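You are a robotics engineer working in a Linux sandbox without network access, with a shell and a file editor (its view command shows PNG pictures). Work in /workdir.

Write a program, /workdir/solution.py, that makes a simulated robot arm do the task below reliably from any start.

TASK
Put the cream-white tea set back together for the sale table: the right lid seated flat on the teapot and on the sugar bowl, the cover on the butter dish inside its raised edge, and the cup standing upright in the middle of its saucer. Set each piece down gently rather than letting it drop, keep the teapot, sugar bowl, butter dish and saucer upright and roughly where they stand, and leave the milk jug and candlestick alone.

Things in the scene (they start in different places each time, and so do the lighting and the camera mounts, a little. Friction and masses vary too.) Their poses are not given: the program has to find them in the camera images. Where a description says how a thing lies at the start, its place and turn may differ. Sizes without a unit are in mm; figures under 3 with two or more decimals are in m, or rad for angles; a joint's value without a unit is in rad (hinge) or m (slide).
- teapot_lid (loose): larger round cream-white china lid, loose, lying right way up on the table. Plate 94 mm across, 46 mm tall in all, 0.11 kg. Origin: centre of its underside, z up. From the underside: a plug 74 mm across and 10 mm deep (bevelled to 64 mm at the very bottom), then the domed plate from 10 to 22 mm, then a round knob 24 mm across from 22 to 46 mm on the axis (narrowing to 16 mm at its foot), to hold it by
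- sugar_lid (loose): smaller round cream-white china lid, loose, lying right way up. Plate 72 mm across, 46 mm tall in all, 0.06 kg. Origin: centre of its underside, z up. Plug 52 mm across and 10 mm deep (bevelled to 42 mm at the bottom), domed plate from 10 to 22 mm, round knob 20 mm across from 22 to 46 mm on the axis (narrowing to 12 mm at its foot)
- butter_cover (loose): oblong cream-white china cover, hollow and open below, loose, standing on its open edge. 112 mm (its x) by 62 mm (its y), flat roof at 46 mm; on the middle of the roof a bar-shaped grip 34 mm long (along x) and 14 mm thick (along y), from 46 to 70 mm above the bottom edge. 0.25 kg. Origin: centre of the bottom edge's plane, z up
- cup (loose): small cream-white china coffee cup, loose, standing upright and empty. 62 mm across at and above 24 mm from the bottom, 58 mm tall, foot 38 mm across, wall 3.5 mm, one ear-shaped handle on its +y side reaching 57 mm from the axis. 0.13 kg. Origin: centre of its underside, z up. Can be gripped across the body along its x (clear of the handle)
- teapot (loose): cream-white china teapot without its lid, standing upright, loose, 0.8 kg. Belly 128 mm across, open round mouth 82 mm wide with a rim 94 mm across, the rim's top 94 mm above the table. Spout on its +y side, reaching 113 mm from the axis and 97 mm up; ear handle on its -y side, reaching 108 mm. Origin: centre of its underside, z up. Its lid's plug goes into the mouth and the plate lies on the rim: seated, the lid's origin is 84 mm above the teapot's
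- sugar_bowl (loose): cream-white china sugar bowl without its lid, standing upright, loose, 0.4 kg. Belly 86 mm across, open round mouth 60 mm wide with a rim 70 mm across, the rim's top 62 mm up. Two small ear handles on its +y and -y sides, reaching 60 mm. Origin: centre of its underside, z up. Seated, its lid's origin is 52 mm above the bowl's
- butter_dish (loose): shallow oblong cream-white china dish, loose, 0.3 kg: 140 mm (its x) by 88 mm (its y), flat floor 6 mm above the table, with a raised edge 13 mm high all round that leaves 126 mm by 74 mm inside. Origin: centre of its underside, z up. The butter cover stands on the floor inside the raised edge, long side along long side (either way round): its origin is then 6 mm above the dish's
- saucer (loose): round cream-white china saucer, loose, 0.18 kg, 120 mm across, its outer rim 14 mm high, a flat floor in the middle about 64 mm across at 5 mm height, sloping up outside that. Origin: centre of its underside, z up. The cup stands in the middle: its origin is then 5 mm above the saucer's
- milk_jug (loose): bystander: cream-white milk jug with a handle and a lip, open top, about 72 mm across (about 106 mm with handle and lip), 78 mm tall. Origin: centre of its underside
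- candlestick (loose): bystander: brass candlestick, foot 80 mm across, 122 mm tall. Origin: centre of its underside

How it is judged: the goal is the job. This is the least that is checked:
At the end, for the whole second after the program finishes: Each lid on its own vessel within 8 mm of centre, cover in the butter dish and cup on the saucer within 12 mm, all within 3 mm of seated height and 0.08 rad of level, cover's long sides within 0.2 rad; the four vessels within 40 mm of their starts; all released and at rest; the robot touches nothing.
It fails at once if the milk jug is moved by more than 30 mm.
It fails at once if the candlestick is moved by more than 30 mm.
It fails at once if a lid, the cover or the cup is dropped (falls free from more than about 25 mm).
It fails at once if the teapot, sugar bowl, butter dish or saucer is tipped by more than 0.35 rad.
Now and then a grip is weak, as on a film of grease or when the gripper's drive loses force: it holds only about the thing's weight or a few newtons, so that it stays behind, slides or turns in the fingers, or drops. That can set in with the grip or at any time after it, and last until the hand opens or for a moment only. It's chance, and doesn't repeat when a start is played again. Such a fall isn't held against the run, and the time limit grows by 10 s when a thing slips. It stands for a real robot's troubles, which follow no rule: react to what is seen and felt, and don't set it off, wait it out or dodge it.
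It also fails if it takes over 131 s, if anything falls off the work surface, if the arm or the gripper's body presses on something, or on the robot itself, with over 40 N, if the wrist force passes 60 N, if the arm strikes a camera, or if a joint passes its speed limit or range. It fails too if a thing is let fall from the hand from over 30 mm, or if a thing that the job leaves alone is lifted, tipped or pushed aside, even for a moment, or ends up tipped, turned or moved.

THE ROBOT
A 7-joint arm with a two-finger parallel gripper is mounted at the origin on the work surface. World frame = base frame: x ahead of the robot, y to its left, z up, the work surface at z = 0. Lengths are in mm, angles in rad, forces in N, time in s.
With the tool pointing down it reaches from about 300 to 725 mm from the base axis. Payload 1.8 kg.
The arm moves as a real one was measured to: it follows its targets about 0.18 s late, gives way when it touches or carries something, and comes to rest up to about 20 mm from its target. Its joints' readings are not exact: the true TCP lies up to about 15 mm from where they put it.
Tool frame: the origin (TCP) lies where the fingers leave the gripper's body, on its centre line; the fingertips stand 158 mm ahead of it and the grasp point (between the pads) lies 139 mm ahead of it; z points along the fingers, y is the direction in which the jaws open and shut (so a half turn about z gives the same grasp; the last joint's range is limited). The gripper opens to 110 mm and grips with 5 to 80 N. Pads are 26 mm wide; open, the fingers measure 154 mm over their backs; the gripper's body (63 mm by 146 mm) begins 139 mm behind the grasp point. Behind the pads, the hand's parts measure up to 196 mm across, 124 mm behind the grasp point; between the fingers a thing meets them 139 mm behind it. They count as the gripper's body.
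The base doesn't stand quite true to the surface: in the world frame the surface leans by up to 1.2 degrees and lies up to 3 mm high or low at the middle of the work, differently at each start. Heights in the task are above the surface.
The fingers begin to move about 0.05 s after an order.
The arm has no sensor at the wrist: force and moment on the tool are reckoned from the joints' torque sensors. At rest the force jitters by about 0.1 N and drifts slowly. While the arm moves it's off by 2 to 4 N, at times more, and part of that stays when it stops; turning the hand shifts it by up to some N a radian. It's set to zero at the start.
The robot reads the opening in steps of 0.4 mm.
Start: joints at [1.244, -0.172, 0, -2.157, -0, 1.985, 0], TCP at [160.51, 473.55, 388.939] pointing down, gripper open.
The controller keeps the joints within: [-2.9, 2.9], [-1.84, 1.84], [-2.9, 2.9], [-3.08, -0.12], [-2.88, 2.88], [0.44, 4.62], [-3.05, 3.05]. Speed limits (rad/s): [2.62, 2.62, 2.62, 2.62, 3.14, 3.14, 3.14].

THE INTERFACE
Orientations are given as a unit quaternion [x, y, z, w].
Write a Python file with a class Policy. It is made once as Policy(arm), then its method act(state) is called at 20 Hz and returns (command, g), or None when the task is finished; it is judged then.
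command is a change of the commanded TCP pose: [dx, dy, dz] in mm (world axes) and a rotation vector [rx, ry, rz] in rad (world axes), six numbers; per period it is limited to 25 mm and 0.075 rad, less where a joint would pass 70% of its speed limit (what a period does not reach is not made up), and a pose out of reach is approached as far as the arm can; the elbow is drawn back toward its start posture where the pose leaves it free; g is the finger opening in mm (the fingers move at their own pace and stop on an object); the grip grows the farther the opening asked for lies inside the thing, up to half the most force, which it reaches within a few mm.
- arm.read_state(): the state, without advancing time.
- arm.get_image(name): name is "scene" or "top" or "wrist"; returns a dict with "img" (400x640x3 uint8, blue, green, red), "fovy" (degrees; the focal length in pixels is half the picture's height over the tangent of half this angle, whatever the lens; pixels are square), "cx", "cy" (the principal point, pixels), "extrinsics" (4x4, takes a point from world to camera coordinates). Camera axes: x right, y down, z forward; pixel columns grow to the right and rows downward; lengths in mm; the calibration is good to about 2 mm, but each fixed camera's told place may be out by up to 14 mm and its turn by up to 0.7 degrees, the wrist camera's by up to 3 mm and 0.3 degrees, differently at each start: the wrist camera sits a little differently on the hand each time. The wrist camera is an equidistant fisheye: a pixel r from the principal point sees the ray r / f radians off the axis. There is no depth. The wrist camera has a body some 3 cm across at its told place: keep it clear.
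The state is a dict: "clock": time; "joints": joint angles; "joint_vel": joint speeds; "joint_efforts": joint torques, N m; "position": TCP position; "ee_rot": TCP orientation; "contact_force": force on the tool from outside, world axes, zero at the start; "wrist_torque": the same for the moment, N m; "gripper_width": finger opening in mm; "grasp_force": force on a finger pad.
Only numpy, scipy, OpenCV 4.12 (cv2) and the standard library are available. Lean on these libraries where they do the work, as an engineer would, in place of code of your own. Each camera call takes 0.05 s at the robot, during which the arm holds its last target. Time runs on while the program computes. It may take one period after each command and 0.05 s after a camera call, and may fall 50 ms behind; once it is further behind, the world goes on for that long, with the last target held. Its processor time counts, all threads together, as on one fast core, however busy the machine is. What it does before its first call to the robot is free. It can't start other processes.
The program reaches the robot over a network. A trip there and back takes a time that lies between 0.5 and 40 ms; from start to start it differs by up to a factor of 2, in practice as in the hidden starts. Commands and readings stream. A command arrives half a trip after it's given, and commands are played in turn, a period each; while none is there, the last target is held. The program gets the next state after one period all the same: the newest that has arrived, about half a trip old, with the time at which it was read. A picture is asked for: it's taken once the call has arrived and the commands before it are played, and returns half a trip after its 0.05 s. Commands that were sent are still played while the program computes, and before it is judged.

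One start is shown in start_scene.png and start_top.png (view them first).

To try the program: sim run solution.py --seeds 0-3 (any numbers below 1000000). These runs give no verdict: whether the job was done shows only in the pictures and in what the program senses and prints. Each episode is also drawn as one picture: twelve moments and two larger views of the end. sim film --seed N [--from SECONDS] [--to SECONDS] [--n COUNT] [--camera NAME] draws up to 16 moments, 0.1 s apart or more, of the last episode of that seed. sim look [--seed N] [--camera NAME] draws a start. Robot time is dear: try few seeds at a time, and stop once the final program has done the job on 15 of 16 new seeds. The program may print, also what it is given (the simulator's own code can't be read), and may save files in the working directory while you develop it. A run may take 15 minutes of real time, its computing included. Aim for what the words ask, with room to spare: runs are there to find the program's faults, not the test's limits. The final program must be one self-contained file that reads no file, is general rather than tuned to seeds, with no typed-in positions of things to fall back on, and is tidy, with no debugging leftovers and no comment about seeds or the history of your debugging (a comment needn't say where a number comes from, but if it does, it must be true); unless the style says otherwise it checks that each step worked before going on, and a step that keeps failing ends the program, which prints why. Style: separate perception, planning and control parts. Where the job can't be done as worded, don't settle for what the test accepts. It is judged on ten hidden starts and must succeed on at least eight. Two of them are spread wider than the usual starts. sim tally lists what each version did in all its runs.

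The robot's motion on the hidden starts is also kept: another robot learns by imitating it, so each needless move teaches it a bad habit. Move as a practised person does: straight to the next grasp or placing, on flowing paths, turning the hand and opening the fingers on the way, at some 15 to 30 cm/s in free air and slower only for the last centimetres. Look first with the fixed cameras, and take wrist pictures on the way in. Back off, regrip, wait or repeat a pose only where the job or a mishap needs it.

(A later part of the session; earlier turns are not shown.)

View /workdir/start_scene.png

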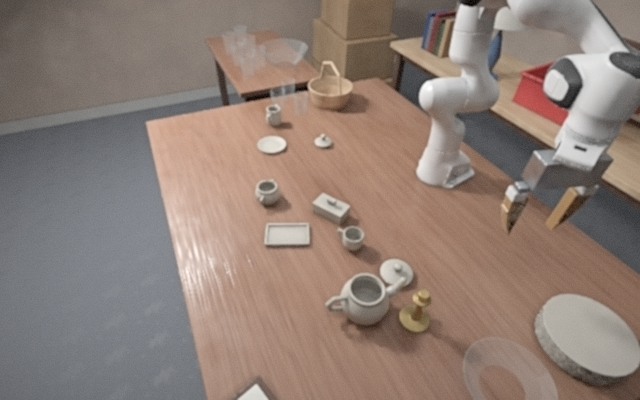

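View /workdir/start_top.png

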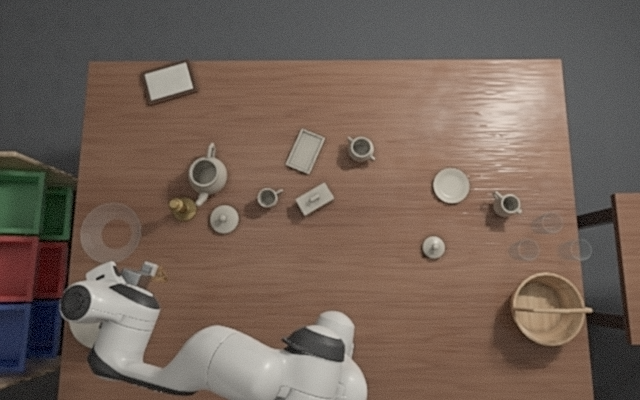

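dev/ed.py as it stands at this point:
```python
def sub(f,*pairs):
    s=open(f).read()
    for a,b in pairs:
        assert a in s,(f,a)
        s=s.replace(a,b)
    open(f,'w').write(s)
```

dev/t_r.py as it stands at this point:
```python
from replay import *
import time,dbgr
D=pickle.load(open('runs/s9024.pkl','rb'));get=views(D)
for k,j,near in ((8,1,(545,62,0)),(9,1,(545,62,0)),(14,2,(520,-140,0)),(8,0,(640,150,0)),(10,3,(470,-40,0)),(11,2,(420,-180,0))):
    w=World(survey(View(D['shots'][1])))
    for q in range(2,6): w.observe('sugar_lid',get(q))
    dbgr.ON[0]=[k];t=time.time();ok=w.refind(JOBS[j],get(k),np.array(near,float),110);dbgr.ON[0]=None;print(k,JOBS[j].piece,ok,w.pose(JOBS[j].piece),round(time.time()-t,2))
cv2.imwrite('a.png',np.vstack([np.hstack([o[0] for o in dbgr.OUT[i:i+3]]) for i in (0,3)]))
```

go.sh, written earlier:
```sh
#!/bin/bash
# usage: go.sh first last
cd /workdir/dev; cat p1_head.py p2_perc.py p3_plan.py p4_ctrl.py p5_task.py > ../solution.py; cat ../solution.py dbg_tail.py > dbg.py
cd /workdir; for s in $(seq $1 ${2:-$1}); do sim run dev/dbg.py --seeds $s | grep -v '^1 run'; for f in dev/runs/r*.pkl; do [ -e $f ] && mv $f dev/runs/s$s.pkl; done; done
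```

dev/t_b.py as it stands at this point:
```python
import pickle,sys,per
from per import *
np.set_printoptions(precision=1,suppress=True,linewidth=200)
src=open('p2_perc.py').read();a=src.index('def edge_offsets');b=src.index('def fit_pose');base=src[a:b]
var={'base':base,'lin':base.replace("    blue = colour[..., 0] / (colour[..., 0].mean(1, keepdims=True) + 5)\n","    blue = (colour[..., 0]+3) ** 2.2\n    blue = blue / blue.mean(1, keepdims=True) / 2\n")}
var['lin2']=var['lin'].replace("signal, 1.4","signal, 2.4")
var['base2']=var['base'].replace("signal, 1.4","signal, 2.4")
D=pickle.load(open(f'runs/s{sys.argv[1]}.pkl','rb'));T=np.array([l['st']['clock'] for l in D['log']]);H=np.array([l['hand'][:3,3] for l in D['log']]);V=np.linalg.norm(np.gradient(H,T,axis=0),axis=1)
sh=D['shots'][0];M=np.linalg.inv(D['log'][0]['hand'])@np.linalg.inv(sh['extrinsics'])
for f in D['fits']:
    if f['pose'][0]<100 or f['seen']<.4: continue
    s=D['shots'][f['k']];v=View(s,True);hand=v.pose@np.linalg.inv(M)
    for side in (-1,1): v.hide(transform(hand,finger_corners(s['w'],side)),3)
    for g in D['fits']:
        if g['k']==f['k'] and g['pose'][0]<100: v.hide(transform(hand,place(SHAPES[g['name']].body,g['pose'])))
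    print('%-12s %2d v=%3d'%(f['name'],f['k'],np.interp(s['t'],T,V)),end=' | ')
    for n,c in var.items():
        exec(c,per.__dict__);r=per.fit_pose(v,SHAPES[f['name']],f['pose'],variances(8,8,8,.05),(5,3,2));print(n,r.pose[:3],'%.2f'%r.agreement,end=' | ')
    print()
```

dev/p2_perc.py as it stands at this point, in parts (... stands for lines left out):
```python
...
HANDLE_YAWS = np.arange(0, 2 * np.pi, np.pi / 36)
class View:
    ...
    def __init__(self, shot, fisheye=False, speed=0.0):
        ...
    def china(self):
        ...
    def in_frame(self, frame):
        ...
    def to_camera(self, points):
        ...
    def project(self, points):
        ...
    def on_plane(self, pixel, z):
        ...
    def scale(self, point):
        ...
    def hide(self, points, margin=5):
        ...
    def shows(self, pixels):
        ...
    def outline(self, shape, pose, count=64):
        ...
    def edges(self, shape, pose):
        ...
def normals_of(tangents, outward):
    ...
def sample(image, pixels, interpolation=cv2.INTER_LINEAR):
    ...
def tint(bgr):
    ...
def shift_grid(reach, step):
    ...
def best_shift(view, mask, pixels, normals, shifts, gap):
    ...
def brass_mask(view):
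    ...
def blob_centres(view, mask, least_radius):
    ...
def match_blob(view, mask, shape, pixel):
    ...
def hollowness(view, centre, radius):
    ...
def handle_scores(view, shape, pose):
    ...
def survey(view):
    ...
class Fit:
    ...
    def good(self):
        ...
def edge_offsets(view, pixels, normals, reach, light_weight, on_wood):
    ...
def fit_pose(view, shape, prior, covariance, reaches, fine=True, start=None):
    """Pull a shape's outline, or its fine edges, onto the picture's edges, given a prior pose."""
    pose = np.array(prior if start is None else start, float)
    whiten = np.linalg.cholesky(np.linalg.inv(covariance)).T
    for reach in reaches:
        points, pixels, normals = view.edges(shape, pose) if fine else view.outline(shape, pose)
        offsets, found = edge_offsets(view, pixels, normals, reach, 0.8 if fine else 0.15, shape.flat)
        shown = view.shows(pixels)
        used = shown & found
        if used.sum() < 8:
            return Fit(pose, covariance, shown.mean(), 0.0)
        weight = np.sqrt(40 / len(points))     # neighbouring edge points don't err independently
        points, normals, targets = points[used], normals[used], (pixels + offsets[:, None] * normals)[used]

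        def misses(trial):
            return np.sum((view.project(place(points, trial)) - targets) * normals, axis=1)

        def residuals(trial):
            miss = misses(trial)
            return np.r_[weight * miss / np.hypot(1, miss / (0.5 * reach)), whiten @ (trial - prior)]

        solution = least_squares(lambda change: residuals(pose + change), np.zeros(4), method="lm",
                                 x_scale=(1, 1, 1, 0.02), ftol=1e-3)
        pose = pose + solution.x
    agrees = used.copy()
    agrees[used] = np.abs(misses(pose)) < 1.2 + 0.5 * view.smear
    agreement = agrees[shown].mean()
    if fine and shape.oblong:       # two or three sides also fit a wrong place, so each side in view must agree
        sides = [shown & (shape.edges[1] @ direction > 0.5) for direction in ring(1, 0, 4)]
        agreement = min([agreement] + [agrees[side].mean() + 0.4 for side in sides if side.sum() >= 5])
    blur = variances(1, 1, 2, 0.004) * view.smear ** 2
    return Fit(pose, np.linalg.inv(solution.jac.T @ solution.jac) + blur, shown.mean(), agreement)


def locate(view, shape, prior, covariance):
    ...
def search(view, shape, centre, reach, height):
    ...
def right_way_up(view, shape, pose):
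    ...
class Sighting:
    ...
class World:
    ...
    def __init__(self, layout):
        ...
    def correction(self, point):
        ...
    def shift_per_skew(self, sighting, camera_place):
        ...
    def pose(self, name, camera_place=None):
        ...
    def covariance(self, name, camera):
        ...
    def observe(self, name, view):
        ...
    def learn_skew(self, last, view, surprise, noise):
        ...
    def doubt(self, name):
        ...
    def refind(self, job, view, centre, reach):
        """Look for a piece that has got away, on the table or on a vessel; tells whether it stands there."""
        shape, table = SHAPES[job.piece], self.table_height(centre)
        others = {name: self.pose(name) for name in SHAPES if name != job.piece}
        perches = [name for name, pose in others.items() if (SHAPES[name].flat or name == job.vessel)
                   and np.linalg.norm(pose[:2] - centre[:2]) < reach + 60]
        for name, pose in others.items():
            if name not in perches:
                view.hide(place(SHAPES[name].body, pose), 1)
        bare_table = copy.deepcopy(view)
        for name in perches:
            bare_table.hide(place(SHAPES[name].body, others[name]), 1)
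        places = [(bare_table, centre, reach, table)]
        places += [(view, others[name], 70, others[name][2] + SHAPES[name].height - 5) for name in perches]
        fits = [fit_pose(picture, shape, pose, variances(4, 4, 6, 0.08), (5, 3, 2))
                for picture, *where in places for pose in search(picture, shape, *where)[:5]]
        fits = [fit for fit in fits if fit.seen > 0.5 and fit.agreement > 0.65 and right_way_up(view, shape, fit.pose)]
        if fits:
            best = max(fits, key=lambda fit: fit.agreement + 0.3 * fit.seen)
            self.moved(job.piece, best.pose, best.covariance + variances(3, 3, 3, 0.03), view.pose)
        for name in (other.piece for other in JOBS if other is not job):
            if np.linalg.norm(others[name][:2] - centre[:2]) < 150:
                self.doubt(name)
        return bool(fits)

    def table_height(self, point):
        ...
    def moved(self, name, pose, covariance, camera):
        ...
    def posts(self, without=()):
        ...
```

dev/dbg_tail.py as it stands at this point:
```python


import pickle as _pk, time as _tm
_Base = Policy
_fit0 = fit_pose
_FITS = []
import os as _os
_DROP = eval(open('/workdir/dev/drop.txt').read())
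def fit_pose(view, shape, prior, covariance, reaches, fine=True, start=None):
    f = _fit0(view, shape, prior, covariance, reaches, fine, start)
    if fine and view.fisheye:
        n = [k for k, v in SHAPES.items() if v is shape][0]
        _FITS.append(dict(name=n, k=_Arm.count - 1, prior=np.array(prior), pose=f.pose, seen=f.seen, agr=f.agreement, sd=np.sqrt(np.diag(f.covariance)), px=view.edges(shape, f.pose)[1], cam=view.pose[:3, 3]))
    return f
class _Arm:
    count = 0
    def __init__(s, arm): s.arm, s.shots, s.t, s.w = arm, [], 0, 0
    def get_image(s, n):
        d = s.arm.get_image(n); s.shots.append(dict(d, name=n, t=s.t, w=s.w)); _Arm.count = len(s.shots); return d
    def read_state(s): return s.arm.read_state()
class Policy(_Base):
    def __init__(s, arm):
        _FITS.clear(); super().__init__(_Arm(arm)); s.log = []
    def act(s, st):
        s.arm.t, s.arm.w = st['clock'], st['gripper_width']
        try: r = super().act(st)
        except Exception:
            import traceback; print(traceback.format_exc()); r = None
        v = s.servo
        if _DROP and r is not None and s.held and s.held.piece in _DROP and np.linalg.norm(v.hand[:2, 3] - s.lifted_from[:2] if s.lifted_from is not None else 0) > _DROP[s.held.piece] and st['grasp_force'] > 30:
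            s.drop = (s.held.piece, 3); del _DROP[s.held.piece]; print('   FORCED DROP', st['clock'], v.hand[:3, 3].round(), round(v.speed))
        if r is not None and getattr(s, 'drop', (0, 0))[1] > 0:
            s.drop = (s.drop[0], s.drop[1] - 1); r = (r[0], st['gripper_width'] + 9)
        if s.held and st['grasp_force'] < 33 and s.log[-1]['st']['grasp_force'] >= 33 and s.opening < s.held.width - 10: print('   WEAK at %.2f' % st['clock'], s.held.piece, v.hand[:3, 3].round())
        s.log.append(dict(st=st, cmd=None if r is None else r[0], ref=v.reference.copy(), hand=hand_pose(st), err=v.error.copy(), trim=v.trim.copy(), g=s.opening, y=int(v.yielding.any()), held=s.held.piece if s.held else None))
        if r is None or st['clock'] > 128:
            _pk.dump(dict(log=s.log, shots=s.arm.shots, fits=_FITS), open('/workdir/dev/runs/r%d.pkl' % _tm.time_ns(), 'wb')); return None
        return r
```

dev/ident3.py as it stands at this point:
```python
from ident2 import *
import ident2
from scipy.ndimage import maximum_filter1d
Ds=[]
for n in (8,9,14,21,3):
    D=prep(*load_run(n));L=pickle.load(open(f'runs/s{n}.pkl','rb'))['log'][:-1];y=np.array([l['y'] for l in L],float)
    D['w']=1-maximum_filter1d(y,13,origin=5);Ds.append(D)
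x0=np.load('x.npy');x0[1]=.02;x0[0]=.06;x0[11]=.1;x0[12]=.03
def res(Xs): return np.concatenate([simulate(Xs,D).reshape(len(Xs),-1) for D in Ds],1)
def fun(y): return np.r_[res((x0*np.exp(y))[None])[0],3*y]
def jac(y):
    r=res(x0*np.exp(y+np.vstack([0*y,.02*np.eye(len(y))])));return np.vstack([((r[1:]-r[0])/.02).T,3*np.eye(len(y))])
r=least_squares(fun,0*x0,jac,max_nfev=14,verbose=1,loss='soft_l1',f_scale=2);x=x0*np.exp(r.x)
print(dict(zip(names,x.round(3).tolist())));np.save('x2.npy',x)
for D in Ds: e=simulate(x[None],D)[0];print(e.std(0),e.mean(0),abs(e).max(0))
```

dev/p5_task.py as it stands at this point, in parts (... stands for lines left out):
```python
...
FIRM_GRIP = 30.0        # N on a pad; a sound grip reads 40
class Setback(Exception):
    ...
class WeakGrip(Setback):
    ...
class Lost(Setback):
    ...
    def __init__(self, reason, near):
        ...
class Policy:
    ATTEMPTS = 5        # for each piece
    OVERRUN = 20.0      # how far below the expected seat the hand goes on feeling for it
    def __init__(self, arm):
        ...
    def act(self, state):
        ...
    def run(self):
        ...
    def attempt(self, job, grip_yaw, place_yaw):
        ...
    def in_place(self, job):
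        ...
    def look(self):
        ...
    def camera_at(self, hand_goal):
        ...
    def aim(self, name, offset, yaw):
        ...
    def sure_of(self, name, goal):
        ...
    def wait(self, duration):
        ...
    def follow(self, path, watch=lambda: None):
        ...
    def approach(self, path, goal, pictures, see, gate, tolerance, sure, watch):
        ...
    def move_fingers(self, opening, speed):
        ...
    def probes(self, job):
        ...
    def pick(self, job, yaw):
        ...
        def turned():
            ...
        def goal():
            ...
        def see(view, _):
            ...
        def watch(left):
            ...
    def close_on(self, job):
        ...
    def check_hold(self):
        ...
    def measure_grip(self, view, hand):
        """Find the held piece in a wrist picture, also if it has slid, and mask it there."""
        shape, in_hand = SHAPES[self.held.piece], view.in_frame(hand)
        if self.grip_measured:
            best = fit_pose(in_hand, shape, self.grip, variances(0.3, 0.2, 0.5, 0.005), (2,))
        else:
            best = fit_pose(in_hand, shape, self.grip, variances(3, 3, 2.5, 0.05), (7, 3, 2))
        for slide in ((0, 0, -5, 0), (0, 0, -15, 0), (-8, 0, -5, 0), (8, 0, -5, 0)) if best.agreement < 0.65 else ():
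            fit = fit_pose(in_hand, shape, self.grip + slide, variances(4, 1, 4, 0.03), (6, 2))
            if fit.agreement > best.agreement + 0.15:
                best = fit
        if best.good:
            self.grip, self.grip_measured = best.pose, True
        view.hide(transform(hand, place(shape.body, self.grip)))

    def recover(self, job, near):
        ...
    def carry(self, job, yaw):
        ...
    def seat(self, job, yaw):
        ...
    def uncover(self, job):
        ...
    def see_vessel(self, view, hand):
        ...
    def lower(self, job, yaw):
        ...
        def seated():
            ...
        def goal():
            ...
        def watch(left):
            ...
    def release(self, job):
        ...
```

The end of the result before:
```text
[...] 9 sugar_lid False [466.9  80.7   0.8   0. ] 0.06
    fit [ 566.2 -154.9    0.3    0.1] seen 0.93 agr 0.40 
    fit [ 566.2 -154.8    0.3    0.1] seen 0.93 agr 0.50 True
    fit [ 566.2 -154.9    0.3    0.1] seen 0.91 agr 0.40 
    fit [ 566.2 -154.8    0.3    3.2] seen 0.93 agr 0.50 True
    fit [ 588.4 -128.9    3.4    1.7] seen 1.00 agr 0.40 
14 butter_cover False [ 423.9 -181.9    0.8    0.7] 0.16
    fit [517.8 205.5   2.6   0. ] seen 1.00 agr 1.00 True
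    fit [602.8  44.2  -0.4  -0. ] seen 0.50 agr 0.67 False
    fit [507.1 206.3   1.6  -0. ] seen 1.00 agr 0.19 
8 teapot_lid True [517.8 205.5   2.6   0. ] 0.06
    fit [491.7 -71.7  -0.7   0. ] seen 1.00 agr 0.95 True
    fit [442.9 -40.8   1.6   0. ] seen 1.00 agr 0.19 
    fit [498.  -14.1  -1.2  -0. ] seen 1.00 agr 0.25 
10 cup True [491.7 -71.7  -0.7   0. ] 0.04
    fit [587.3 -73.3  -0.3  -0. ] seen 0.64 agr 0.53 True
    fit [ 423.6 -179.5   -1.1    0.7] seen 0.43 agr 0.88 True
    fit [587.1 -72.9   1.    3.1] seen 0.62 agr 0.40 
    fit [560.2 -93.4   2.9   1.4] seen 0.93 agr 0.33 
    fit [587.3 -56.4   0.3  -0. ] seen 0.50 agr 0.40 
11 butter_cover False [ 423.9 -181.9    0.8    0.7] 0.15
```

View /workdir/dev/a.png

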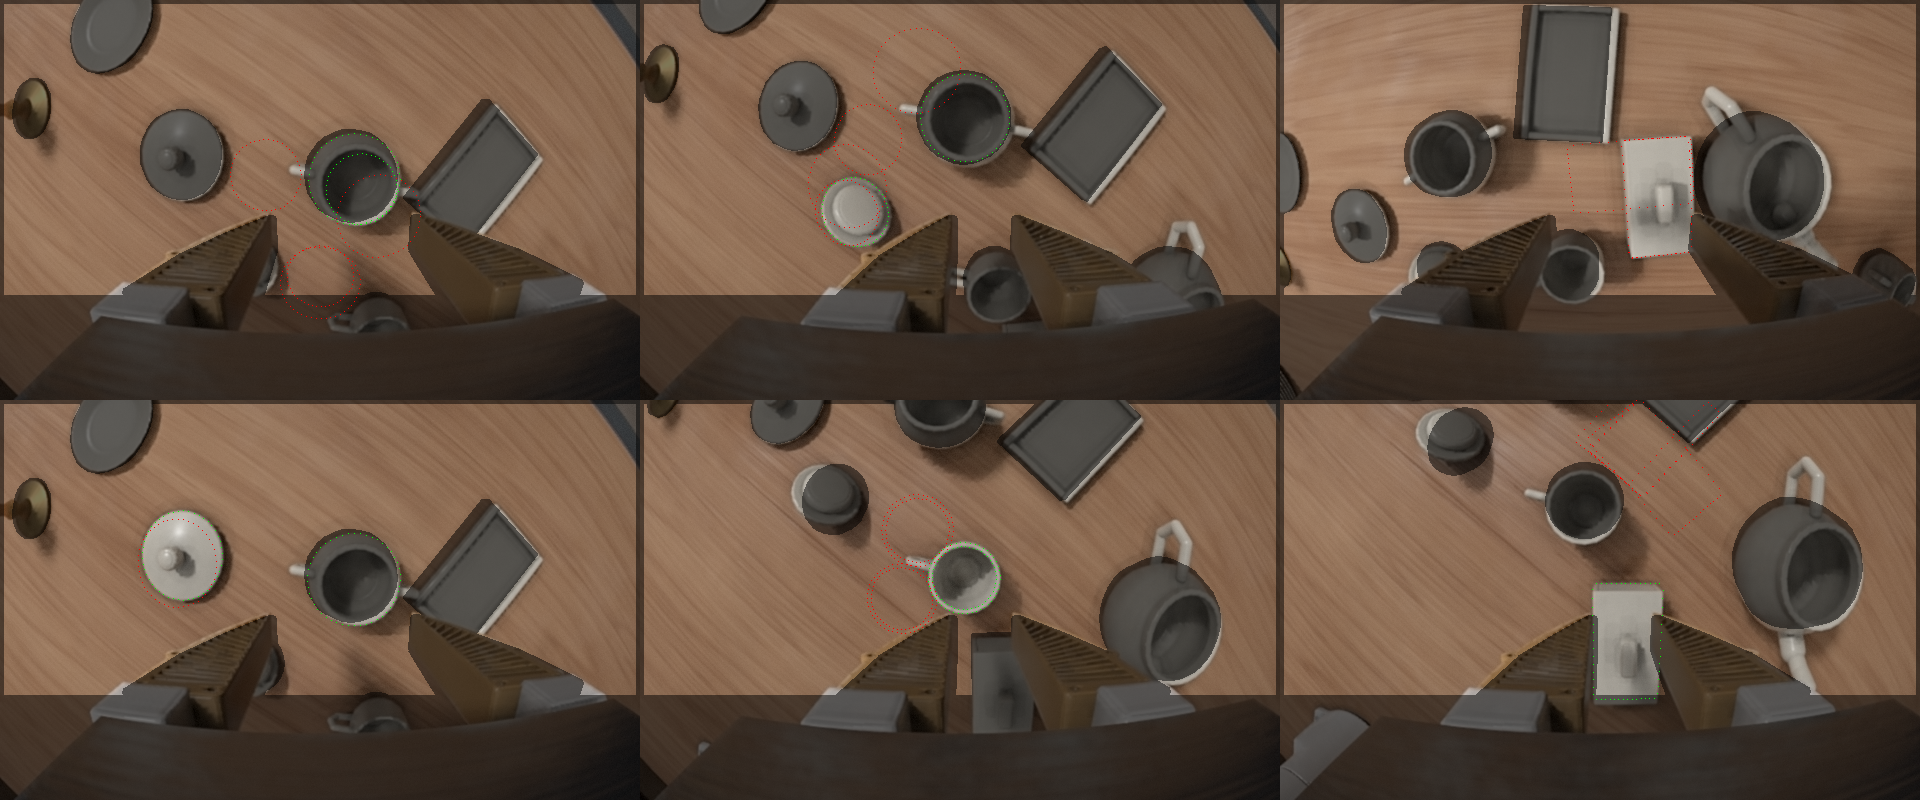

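```bash
cd /workdir/dev; python3 - <<'E'
from ed import sub
sub('p2_perc.py',('''    if fine and shape.oblong:       # two or three sides also fit a wrong place, so each side in view must agree
        sides = [shown & (shape.edges[1] @ direction > 0.5) for direction in ring(1, 0, 4)]
''','''    if fine and shape.oblong:
        # Two or three sides also fit a wrong place, so each must agree, unless its wall is in view:
        # that may be lit just like the top, and leave no edge.
        points, across = shape.edges
        camera = (view.pose[:3, 3] - pose[:3]) @ turn(pose[3])
        wall_hidden = np.sum((camera - points) * across, axis=1) < 0
        sides = [shown & wall_hidden & (across @ direction > 0.5) for direction in ring(1, 0, 4)]
'''))
sub('dbg_tail.py',("    def act(s, st):","""    def attempt(s, *a):
        try: return (yield from super().attempt(*a))
        except Failure as f:
            if s.held or not _SKIP: raise
            print('   SKIP', f); return True
    def act(s, st):"""),("import os as _os\n","_SKIP = open('/workdir/dev/drop.txt').read().strip() != '{}'\n"))
E
cat p1_head.py p2_perc.py > per.py; python3 t_r.py | grep -v fit; echo "{'sugar_lid':30,'teapot_lid':120,'cup':90,'butter_cover':50}" > drop.txt; ./go.sh 27 29; echo "{}" > drop.txt
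```

```text
8 sugar_lid False [466.9  80.7   0.8   0. ] 0.06
9 sugar_lid False [466.9  80.7   0.8   0. ] 0.06
14 butter_cover False [ 423.9 -181.9    0.8    0.7] 0.16
8 teapot_lid True [517.8 205.5   2.6   0. ] 0.04
10 cup True [491.7 -71.7  -0.7   0. ] 0.03
11 butter_cover False [ 423.9 -181.9    0.8    0.7] 0.15
seed 27: ran (42.58 s, 0.7 s of it while the program computed)
  peaks (forces smoothed over 0.04 s; joint_speed as a share of its limit): {'wrist_N': 6.38, 'joint_speed': 0.41}
  printed:
       FORCED DROP 4.5583 [523.  62.  79.] 215
       WEAK at 4.72 cup [533.  44.  81.]
    4.9 s: the cup slipped out of the fingers
       SKIP the cup has fallen over or is out of sight
       FORCED DROP 10.9583 [493. 110. 128.] 273
       WEAK at 11.06 teapot_lid [501. 135. 134.]
    11.3 s: the teapot_lid slipped out of the fingers
    teapot_lid touched True miss [-0.4 -1.  -1. ] grip [  0.37  -3.95 -25.85  -0.39] skew [ 0.028  0.004 -0.004] 17.1667
       after [-0.93 -0.46 -3.   -1.96]
       FORCED DROP 21.8417 [339. 222.  94.] 260
       WEAK at 21.94 butter_cover [345. 196.  97.]
    22.1 s: the butter_cover slipped out of the fingers
    butter_cover touched True miss [0.8 3.8 1. ] grip [ -0.19  -2.54 -53.35   3.14] skew [ 0.028  0.004 -0.008] 28.8167
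       after [1.29 2.98 0.25 0.01]
       FORCED DROP 32.625 [ 460. -198.   65.] 218
       WEAK at 32.73 sugar_lid [ 476. -182.   74.]
    32.9 s: the sugar_lid slipped out of the fingers
    sugar_lid touched True miss [-0.8 -1.9 -2.1] grip [  0.24  -3.59 -27.86  -0.18] skew [ 0.027  0.004 -0.01 ] 39.8
       after [-0.79 -2.69 -2.34 -3.13]
    The tea set is together.
seed 27 drawn, picture: /workdir/pics/film_48_27.png
seed 28: ran (41.88 s, 0.3 s of it while the program computed)
  peaks (forces smoothed over 0.04 s; joint_speed as a share of its limit): {'wrist_N': 4.91, 'joint_speed': 0.52}
  printed:
       FORCED DROP 4.3167 [534. 103.  70.] 227
       WEAK at 4.42 sugar_lid [541.  81.  80.]
    4.6 s: the sugar_lid slipped out of the fingers
       FORCED DROP 9.8917 [427. 288.  95.] 269
       WEAK at 9.99 cup [429. 262.  97.]
    10.2 s: the cup slipped out of the fingers
       SKIP the cup has fallen over or is out of sight
    sugar_lid touched True miss [ 0.9  1.4 -1.6] grip [ -0.61   0.56 -28.42   1.18] skew [ 0.006  0.009 -0.005] 18.275
       after [-0.52  1.66 -6.05 -1.78]
       FORCED DROP 22.2417 [ 398. -183.   91.] 250
       WEAK at 22.34 butter_cover [ 406. -158.   95.]
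    22.5 s: the butter_cover slipped out of the fingers
    butter_cover touched True miss [ 0.2 -2.2  3.3] grip [ 8.100e-01  7.000e-02 -5.136e+01  1.000e-02] skew [ 0.007  0.008 -0.006] 28.8
       after [ 0.82 -1.86  3.43 -0.01]
       FORCED DROP 33.175 [559.  99. 103.] 259
       WEAK at 33.27 teapot_lid [558. 123. 110.]
    33.5 s: the teapot_lid slipped out of the fingers
    teapot_lid touched True miss [ 0.2 -1.   4.6] grip [ -0.06  -1.5  -26.96  -1.38] skew [ 0.009  0.009 -0.007] 39.1083
       after [ 0.21 -0.94  3.59 -2.55]
    The tea set is together.
seed 28 drawn, picture: /workdir/pics/film_49_28.png
seed 29: ran (58.43 s, 1.02 s of it while the program computed)
  peaks (forces smoothed over 0.04 s; joint_speed as a share of its limit): {'wrist_N': 7.66, 'joint_speed': 0.5}
  printed:
       FORCED DROP 4.8333 [619. 302. 161.] 247
       WEAK at 4.93 teapot_lid [646. 282. 157.]
    5.3 s: the teapot_lid slipped out of the fingers
       after [-10.2    4.98   3.6   -0.26]
    teapot_lid touched True miss [0.6 0.9 3.3] grip [  1.67   1.15 -27.19  -0.21] skew [ 0.02  -0.    -0.006] 10.925
       after [ 2.   -0.25  2.47 -0.21]
       FORCED DROP 14.825 [498. 151. 108.] 241
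       WEAK at 14.99 sugar_lid [513. 166. 118.]
    15.2 s: the sugar_lid slipped out of the fingers
       SKIP the sugar_lid has fallen over or is out of sight
       FORCED DROP 21.3917 [ 591. -161.   80.] 193
       WEAK at 21.49 cup [ 613. -187.   83.]
    21.8 s: the cup slipped out of the fingers
       SKIP the cup has fallen over or is out of sight
       FORCED DROP 28.5167 [ 583. -316.  107.] 270
       WEAK at 28.62 butter_cover [ 599. -295.  115.]
    28.8 s: the butter_cover slipped out of the fingers
    butter_cover touched True miss [ 3.1  1.4 13.7] grip [ 1.051e+01 -3.540e+00 -4.740e+01 -1.000e-02] skew [ 0.027  0.004 -0.012] 34.6833
    34.7 s: the butter_cover stopped 14 mm above its seat
    butter_cover touched True miss [-2. -2. 12.] grip [  2.37  -1.75 -55.52   0.  ] skew [ 0.028  0.004 -0.013] 37.4417
    37.4 s: the butter_cover stopped 12 mm above its seat
    butter_cover touched True miss [ 2.2 -2.3  9.2] grip [  2.37  -1.72 -55.61   0.  ] skew [ 0.028  0.004 -0.014] 40.6
    40.6 s: the butter_cover stopped 9 mm above its seat
       after [ 3.91 -0.64  9.17  0.  ]
    butter_cover touched True miss [ 1.1 -0.4  8.5] grip [  0.82  -0.62 -53.51   0.  ] skew [ 0.028  0.004 -0.014] 45.0833
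    45.1 s: the butter_cover stopped 9 mm above its seat
    butter_cover touched True miss [ 3.1 -0.2  7.6] grip [  0.86  -0.69 -53.54  -0.  ] skew [ 0.029  0.004 -0.014] 48.7417
    48.7 s: the butter_cover stopped 8 mm above its seat
    butter_cover touched True miss [ 0.9 -2.2  7.9] grip [  0.84  -0.71 -53.6   -0.  ] skew [ 0.03   0.004 -0.015] 51.7
    51.7 s: the butter_cover stopped 8 mm above its seat
       after [ 2.700e+00 -1.140e+00  1.928e+01  1.000e-02]
    butter_cover touched True miss [ 2.1 -2.5  1.3] grip [ 2.510e+00  2.150e+00 -7.219e+01  1.000e-02] skew [ 0.029  0.004 -0.015] 55.8
       after [ 4.69 -3.86  3.69 -0.03]
    The tea set is together.
seed 29 drawn, picture: /workdir/pics/film_50_29.png
```

```bash
cd /workdir/dev; for n in 27 28 29; do cp runs/s$n.pkl runs/s90$n.pkl; done; python3 - <<'E'
import pickle,cv2,numpy as np
o=[]
for n,ts in ((27,(6.2,7.5)),(28,(11.4,12.7)),(29,(6.5,16.5,17.8,23,24.3,30,34,37,41,46,52,56.2))):
    D=pickle.load(open(f'runs/s{n}.pkl','rb'))
    for t in ts:
        k=int(np.argmin([abs(s['t']-t) for s in D['shots']]));im=D['shots'][k]['img'].copy()
        for f in D['fits']:
            if f['k']==k and f['agr']>.5:
                for p in f['px']: cv2.circle(im,tuple(p.round().astype(int).tolist()),0,(0,255,0),-1)
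        cv2.putText(im,'%d %d %.1f'%(n,k,D['shots'][k]['t']),(90,340),0,.7,(255,255,255),2);o.append(im[:350,80:560])
cv2.imwrite('a.png',np.vstack([np.hstack(o[i:i+4]) for i in range(0,16,4)]))
E
python3 t_r.py | sed -n '15,20p'
```

View /workdir/dev/a.png

```text
    fit [ 566.2 -154.9    0.3    0.1] seen 0.93 agr 0.40 
    fit [ 566.2 -154.8    0.3    0.1] seen 0.93 agr 0.50 True
    fit [ 566.2 -154.9    0.3    0.1] seen 0.91 agr 0.40 
    fit [ 566.2 -154.8    0.3    3.2] seen 0.93 agr 0.50 True
    fit [ 588.4 -128.9    3.4    1.7] seen 1.00 agr 0.40 
14 butter_cover False [ 423.9 -181.9    0.8    0.7] 0.31
```

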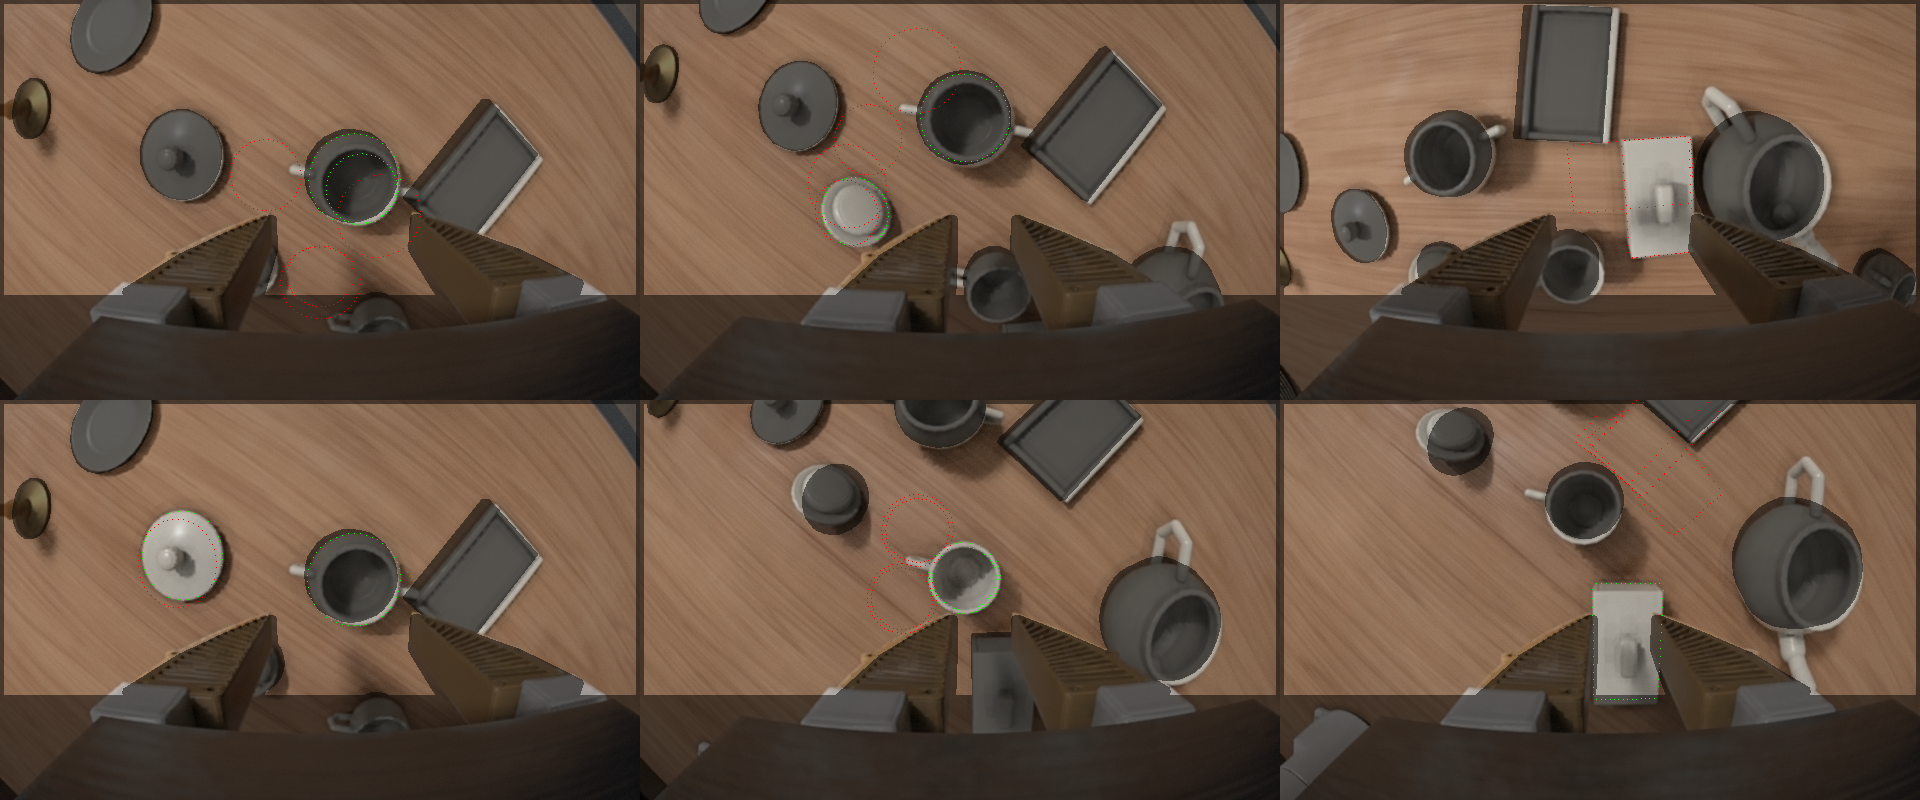

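```bash
cd /workdir/dev; cat > mont.py <<'E'
import pickle,cv2,numpy as np,sys
o=[]
for n,ts in eval(sys.argv[1]):
    D=pickle.load(open(f'runs/s{n}.pkl','rb'))
    for t in ts:
        k=int(np.argmin([abs(s['t']-t) for s in D['shots']]));im=D['shots'][k]['img'].copy()
        for f in D['fits']:
            if f['k']==k and f['agr']>.5:
                for p in f['px']: cv2.circle(im,tuple(p.round().astype(int).tolist()),0,(0,255,0),-1)
        cv2.putText(im,'%d %d %.1f'%(n,k,D['shots'][k]['t']),(90,340),0,.7,(255,255,255),2);o.append(im[:350,80:560])
while len(o)%4:o.append(o[0]*0)
cv2.imwrite('m.png',np.vstack([np.hstack(o[i:i+4]) for i in range(0,len(o),4)]))
E
python3 mont.py "((27,(6.2,7.5)),(28,(11.4,12.7)),(29,(6.5,16.5,17.8,23,24.3,30,34,37,41,46,52,56.2)))"
```

View /workdir/dev/m.png

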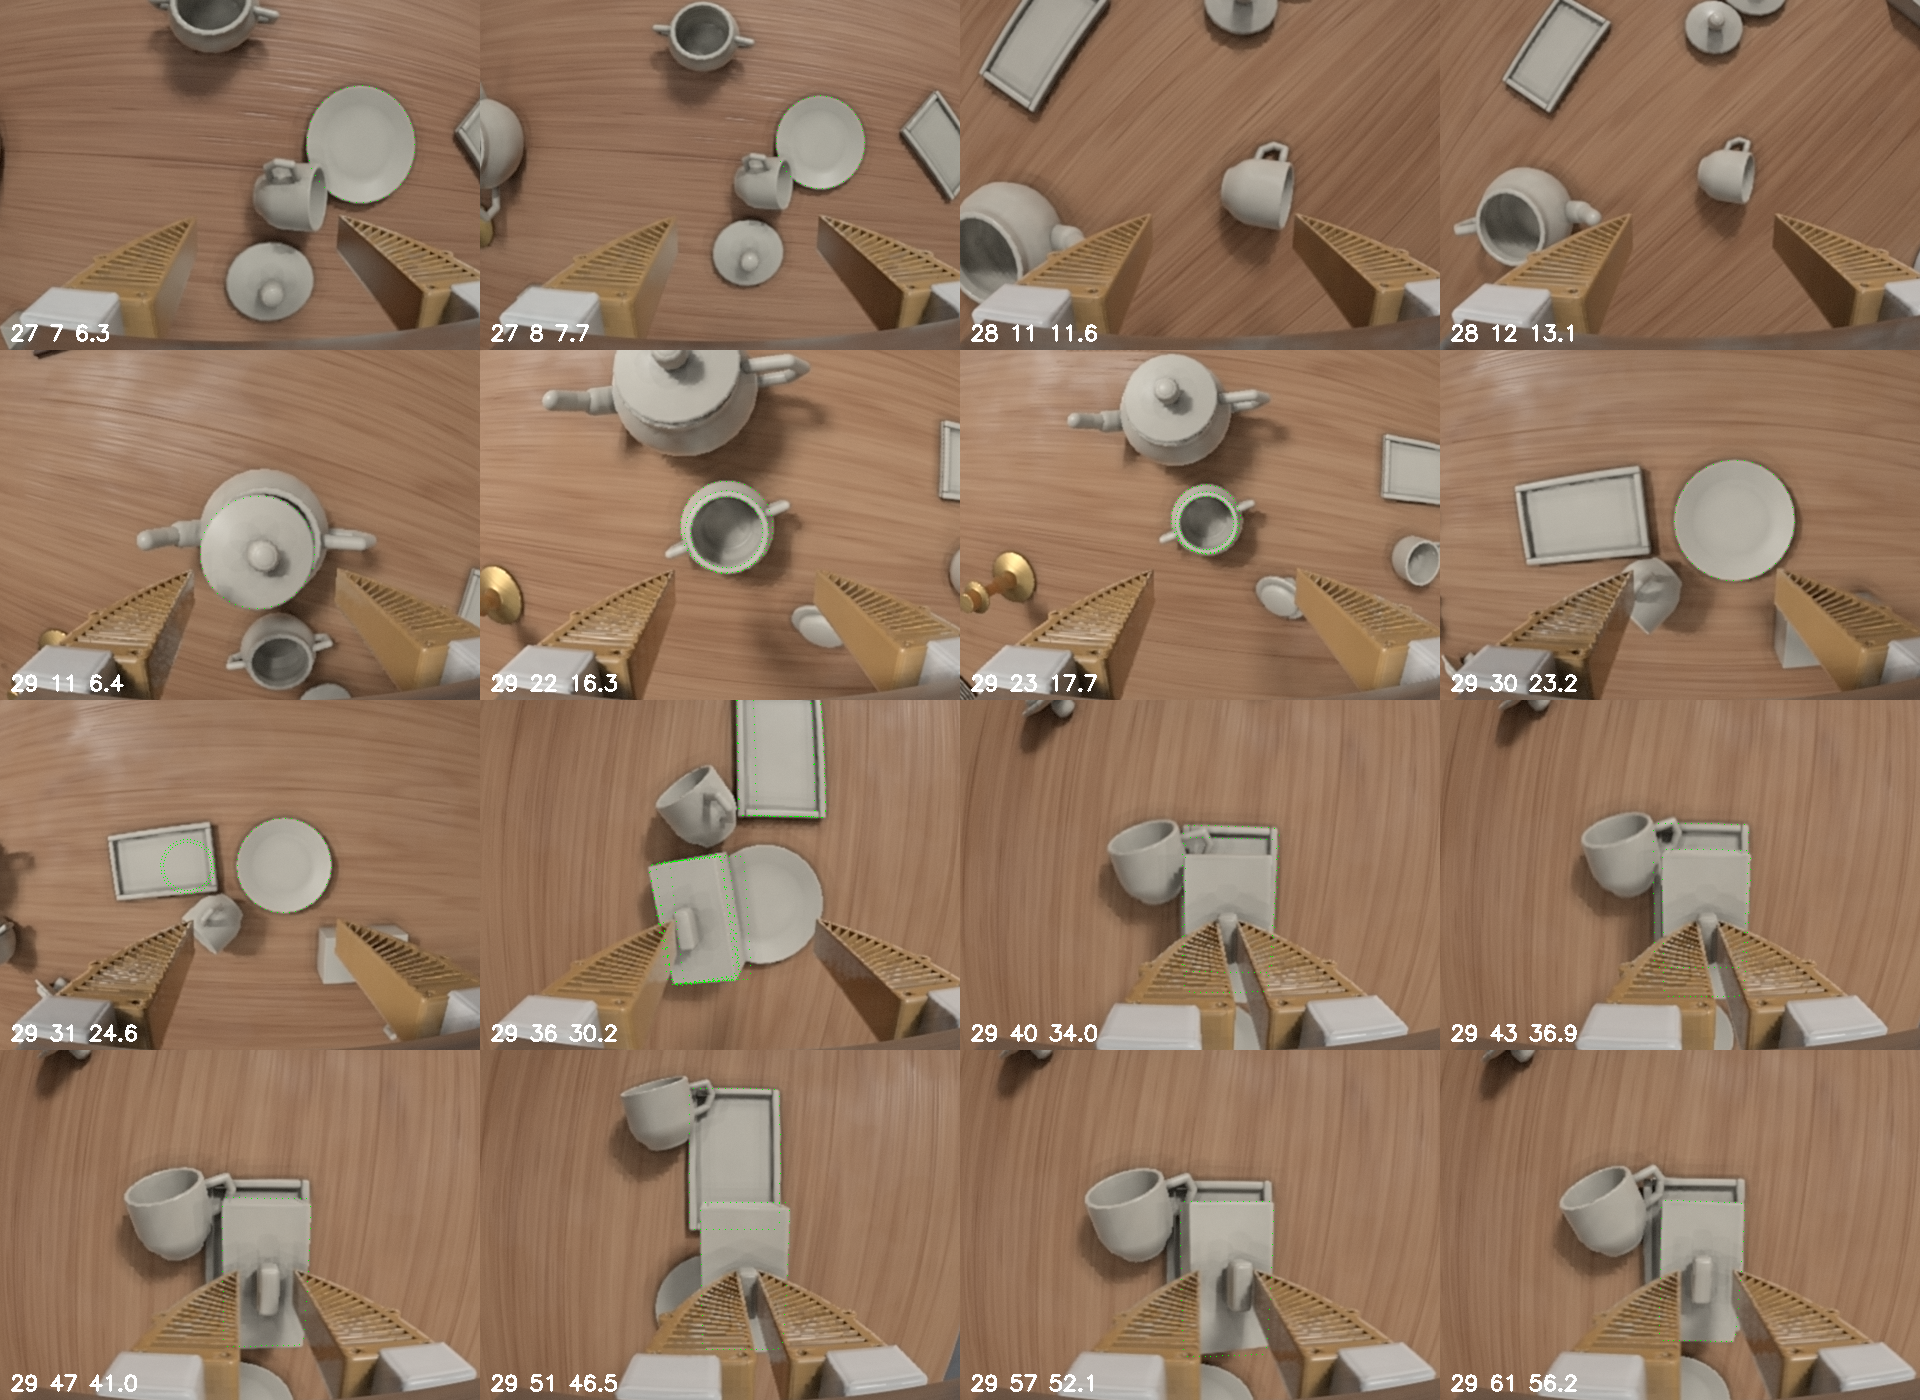

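```bash
cd /workdir/dev; python3 - <<'E'
from ed import sub
sub('p2_perc.py',('''        for name in (other.piece for other in JOBS if other is not job):
            if np.linalg.norm(others[name][:2] - centre[:2]) < 150:
''','''        for name, pose in others.items():
            if np.linalg.norm(pose[:2] - centre[:2]) < 150:
'''))
sub('p5_task.py',("            if fit.agreement > best.agreement + 0.15:","            if fit.agreement > best.agreement + 0.15 and fit.pose[2] > 5 - shape.height:"))
E
./go.sh 30 39 2>&1 | grep -v "drawn" | sed 's/skew.*//; s/  peaks (.*): /  /'
```

```text
seed 30: ran (28.27 s, 0.15 s of it while the program computed)
  {'wrist_N': 7.01, 'joint_speed': 0.44}
  printed:
    sugar_lid touched True miss [-0.3  1.6 -3.7] grip [ -2.73  -1.86 -26.15  -1.18] 
       after [ 0.54  1.22 -3.41 -1.56]
    butter_cover touched True miss [-0.3  0.1 -0.4] grip [  0.37  -1.2  -50.14   0.  ] 
       after [ 0.82 -0.36 -0.03 -3.14]
    teapot_lid touched True miss [-0.4  0.7 -1. ] grip [ -0.99  -1.27 -24.59   0.39] 
       after [-0.41  1.63 -1.49 -2.56]
    cup touched True miss [ 1.4 -2.  -0.3] grip [  0.2   -1.33 -22.14   4.53] 
       after [ 1.09 -0.6   0.16  4.91]
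    The tea set is together.
seed 31: ran (27.05 s, 0.17 s of it while the program computed)
  {'wrist_N': 5.88, 'joint_speed': 0.39}
  printed:
    butter_cover touched True miss [-0.2  1.5 -1. ] grip [ -1.59  -3.62 -52.33   3.14] 
       after [ 0.83  2.07 -0.44  3.13]
       WEAK at 12.37 teapot_lid [569. 317. 128.]
    teapot_lid touched True miss [ 0.1 -1.4  1.1] grip [-4.700e-01 -3.870e+00 -2.494e+01 -1.000e-02] 
       after [ 0.17 -1.95 -1.08 -3.93]
    sugar_lid touched True miss [-0.4  0.6 -2.4] grip [ -0.68  -4.5  -26.72   0.2 ] 
       after [ 0.98  1.58 -2.72 -3.13]
    cup touched True miss [1.1 1.3 1.2] grip [ -0.72  -4.42 -21.66   5.15] 
       after [2.38 1.46 1.94 3.38]
    The tea set is together.
seed 32: ran (28.82 s, 0.19 s of it while the program computed)
  {'wrist_N': 9.08, 'joint_speed': 0.47}
  printed:
    cup touched True miss [ 2.5  1.7 -1.1] grip [  3.28  -0.18 -20.84   1.75] 
       after [ 2.91  1.52 -0.27  1.96]
    sugar_lid touched True miss [ 0.6  0.9 -3.1] grip [ -0.27   0.04 -24.15  -0.19] 
       after [ 0.28  0.79 -3.23 -1.75]
    butter_cover touched True miss [ 0.1  0.8 -2.6] grip [ -1.26  -0.55 -48.45   3.14] 
       after [ 0.84  0.92 -2.71  0.01]
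    teapot_lid touched True miss [ 1.4 -1.9  1.6] grip [  0.62  -0.24 -24.8    1.17] 
       after [ 1.26 -2.6  -0.3   0.76]
    The tea set is together.
seed 33: ran (28.45 s, 0.4 s of it while the program computed)
  {'wrist_N': 8.13, 'joint_speed': 0.53}
  printed:
    teapot_lid touched True miss [-1.  -1.2 -0.4] grip [ -0.21  -0.79 -27.92  -0.2 ] 
       after [-0.71 -1.7  -0.93 -3.14]
    butter_cover touched True miss [ 0.2  0.8 -0.3] grip [ -1.59  -0.83 -49.73   3.13] 
    13.4 s: the butter_cover does not stand where it was let go
       after [ 1.44 -0.37  1.04 -0.  ]
    cup touched True miss [ 2.8 -0.8  0.6] grip [  1.42  -0.31 -23.39   5.16] 
       after [ 3.37 -0.69  1.38  4.58]
    sugar_lid touched True miss [-0.4  0.4 -0.6] grip [ -1.46  -1.39 -26.86   0.58] 
       after [-0.69  0.03 -1.49 -0.79]
    The tea set is together.
seed 34: ran (1.58 s, 0.16 s of it while the program computed)
  {'wrist_N': 0.04, 'joint_speed': 0.0}
  printed:
    Giving up: the candlestick is not in sight.
seed 35: ran (32.89 s, 0.19 s of it while the program computed)
  {'wrist_N': 7.95, 'joint_speed': 0.4}
  printed:
    sugar_lid touched True miss [ 0.   0.6 -3.6] grip [ -0.82  -1.78 -28.79  -0.6 ] 
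       after [ 0.35 -3.25 -2.72 -1.95]
       WEAK at 10.94 teapot_lid [ 469. -300.  139.]
    teapot_lid touched True miss [-0.3  0.8 -3.5] grip [ -0.6   -2.15 -25.92   0.2 ] 
       after [-3.51 -2.38 -3.05 -3.33]
    15.5 s: the grip on the butter_cover is weak
       WEAK at 15.51 butter_cover [ 337. -324.   47.]
    butter_cover touched True miss [ 1.4  0.3 -0.2] grip [ -0.77  -1.17 -52.48   3.14] 
       after [ 2.76 -0.34  9.64  3.14]
    butter_cover touched True miss [ 0.8  0.5 -0.2] grip [ -3.03  -1.01 -64.34   3.14] 
       after [ 1.62  0.59 -0.26  3.15]
    cup touched True miss [-0.   0.1  0.8] grip [  0.81  -0.66 -21.79   5.07] 
       after [ 0.76 -0.12  0.93  5.66]
    The tea set is together.
seed 36: ran (33.02 s, 0.21 s of it while the program computed)
  {'wrist_N': 8.2, 'joint_speed': 0.37}
  printed:
    cup touched True miss [2.6 0.5 0.4] grip [  0.82  -2.01 -23.63   4.8 ] 
       after [2.89 1.1  0.12 4.81]
    teapot_lid touched True miss [ 1.6 -0.3  4.1] grip [  0.51  -2.69 -25.19  -0.59] 
       after [ 1.25 -0.43  2.08 -1.77]
    16.1 s: the grip on the sugar_lid is weak
       WEAK at 16.07 sugar_lid [438. 120.  31.]
    sugar_lid touched True miss [ 1.2  0.2 -1.6] grip [ -0.45  -2.16 -28.11  -0.19] 
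       after [ 0.27  0.17 -2.78 -4.31]
    butter_cover touched True miss [ 2.  -0.   0.6] grip [  3.26  -2.35 -50.97   3.14] 
       after [3.06 0.04 0.31 3.14]
    The tea set is together.
seed 37: ran (31.61 s, 0.44 s of it while the program computed)
  {'wrist_N': 8.46, 'joint_speed': 0.46}
  printed:
    sugar_lid touched True miss [ 0.2  1.7 -4. ] grip [  1.62  -0.59 -26.81  -1.18] 
       after [ 0.2   0.08 -4.57 -0.97]
    10.4 s: the grip on the cup is weak
       WEAK at 10.39 cup [ 405. -153.   26.]
    cup touched True miss [ 1.2 -1.3  3.1] grip [ -0.07   0.3  -22.61   1.74] 
       after [-0.04 -1.12  1.73  2.12]
    18.4 s: the grip on the teapot_lid is weak
       WEAK at 18.38 teapot_lid [477. 188.  21.]
    teapot_lid touched True miss [ 0.2 -0.1 -1.7] grip [  0.86  -0.52 -26.32   0.19] 
       after [ 0.72 -0.11 -3.22 -2.95]
    butter_cover touched True miss [ 0.8  2.8 -1.2] grip [ -0.26  -0.59 -50.5    3.15] 
    28.3 s: the butter_cover does not stand where it was let go
       after [ 0.66  1.76 -4.45 -0.01]
    The tea set is together.
seed 38: ran (29.12 s, 0.18 s of it while the program computed)
  {'wrist_N': 7.86, 'joint_speed': 0.44}
  printed:
    cup touched True miss [0.5 1.6 0.5] grip [  2.89  -1.33 -22.76   1.31] 
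       after [-0.91  1.25 -1.05  1.53]
    teapot_lid touched True miss [-1.1 -1.4  3. ] grip [  0.32  -3.16 -25.68  -0.2 ] 
       after [-1.54 -1.62  2.22 -1.97]
    sugar_lid touched True miss [ 0.9 -0.8 -0.3] grip [ -0.17  -3.28 -25.38  -0.39] 
       after [ 0.88 -0.87 -0.7  -2.16]
    butter_cover touched True miss [2.1 3.8 2.3] grip [ 5.000e-02 -1.250e+00 -5.386e+01  3.140e+00] 
       after [0.88 3.98 0.38 0.01]
    The tea set is together.
seed 39: ran (28.11 s, 0.18 s of it while the program computed)
  {'wrist_N': 9.42, 'joint_speed': 0.46}
  printed:
    sugar_lid touched True miss [ 0.   1.3 -1.7] grip [  0.23  -3.34 -24.93  -0.79] 
       after [-0.39  0.6  -3.69 -0.2 ]
    butter_cover touched True miss [2.2 3.1 2.4] grip [  0.52  -2.51 -48.54   0.  ] 
       after [ 1.86  2.12  0.43 -3.14]
    cup touched True miss [ 1.3 -0.7  0.8] grip [ -0.44  -2.68 -22.92   4.27] 
       after [ 0.47 -0.14  0.36  5.25]
    teapot_lid touched True miss [-0.6  0.9 -1.6] grip [ -0.25  -2.89 -25.5   -0.39] 
       after [-1.12  0.79 -1.82  0.  ]
    The tea set is together.
```

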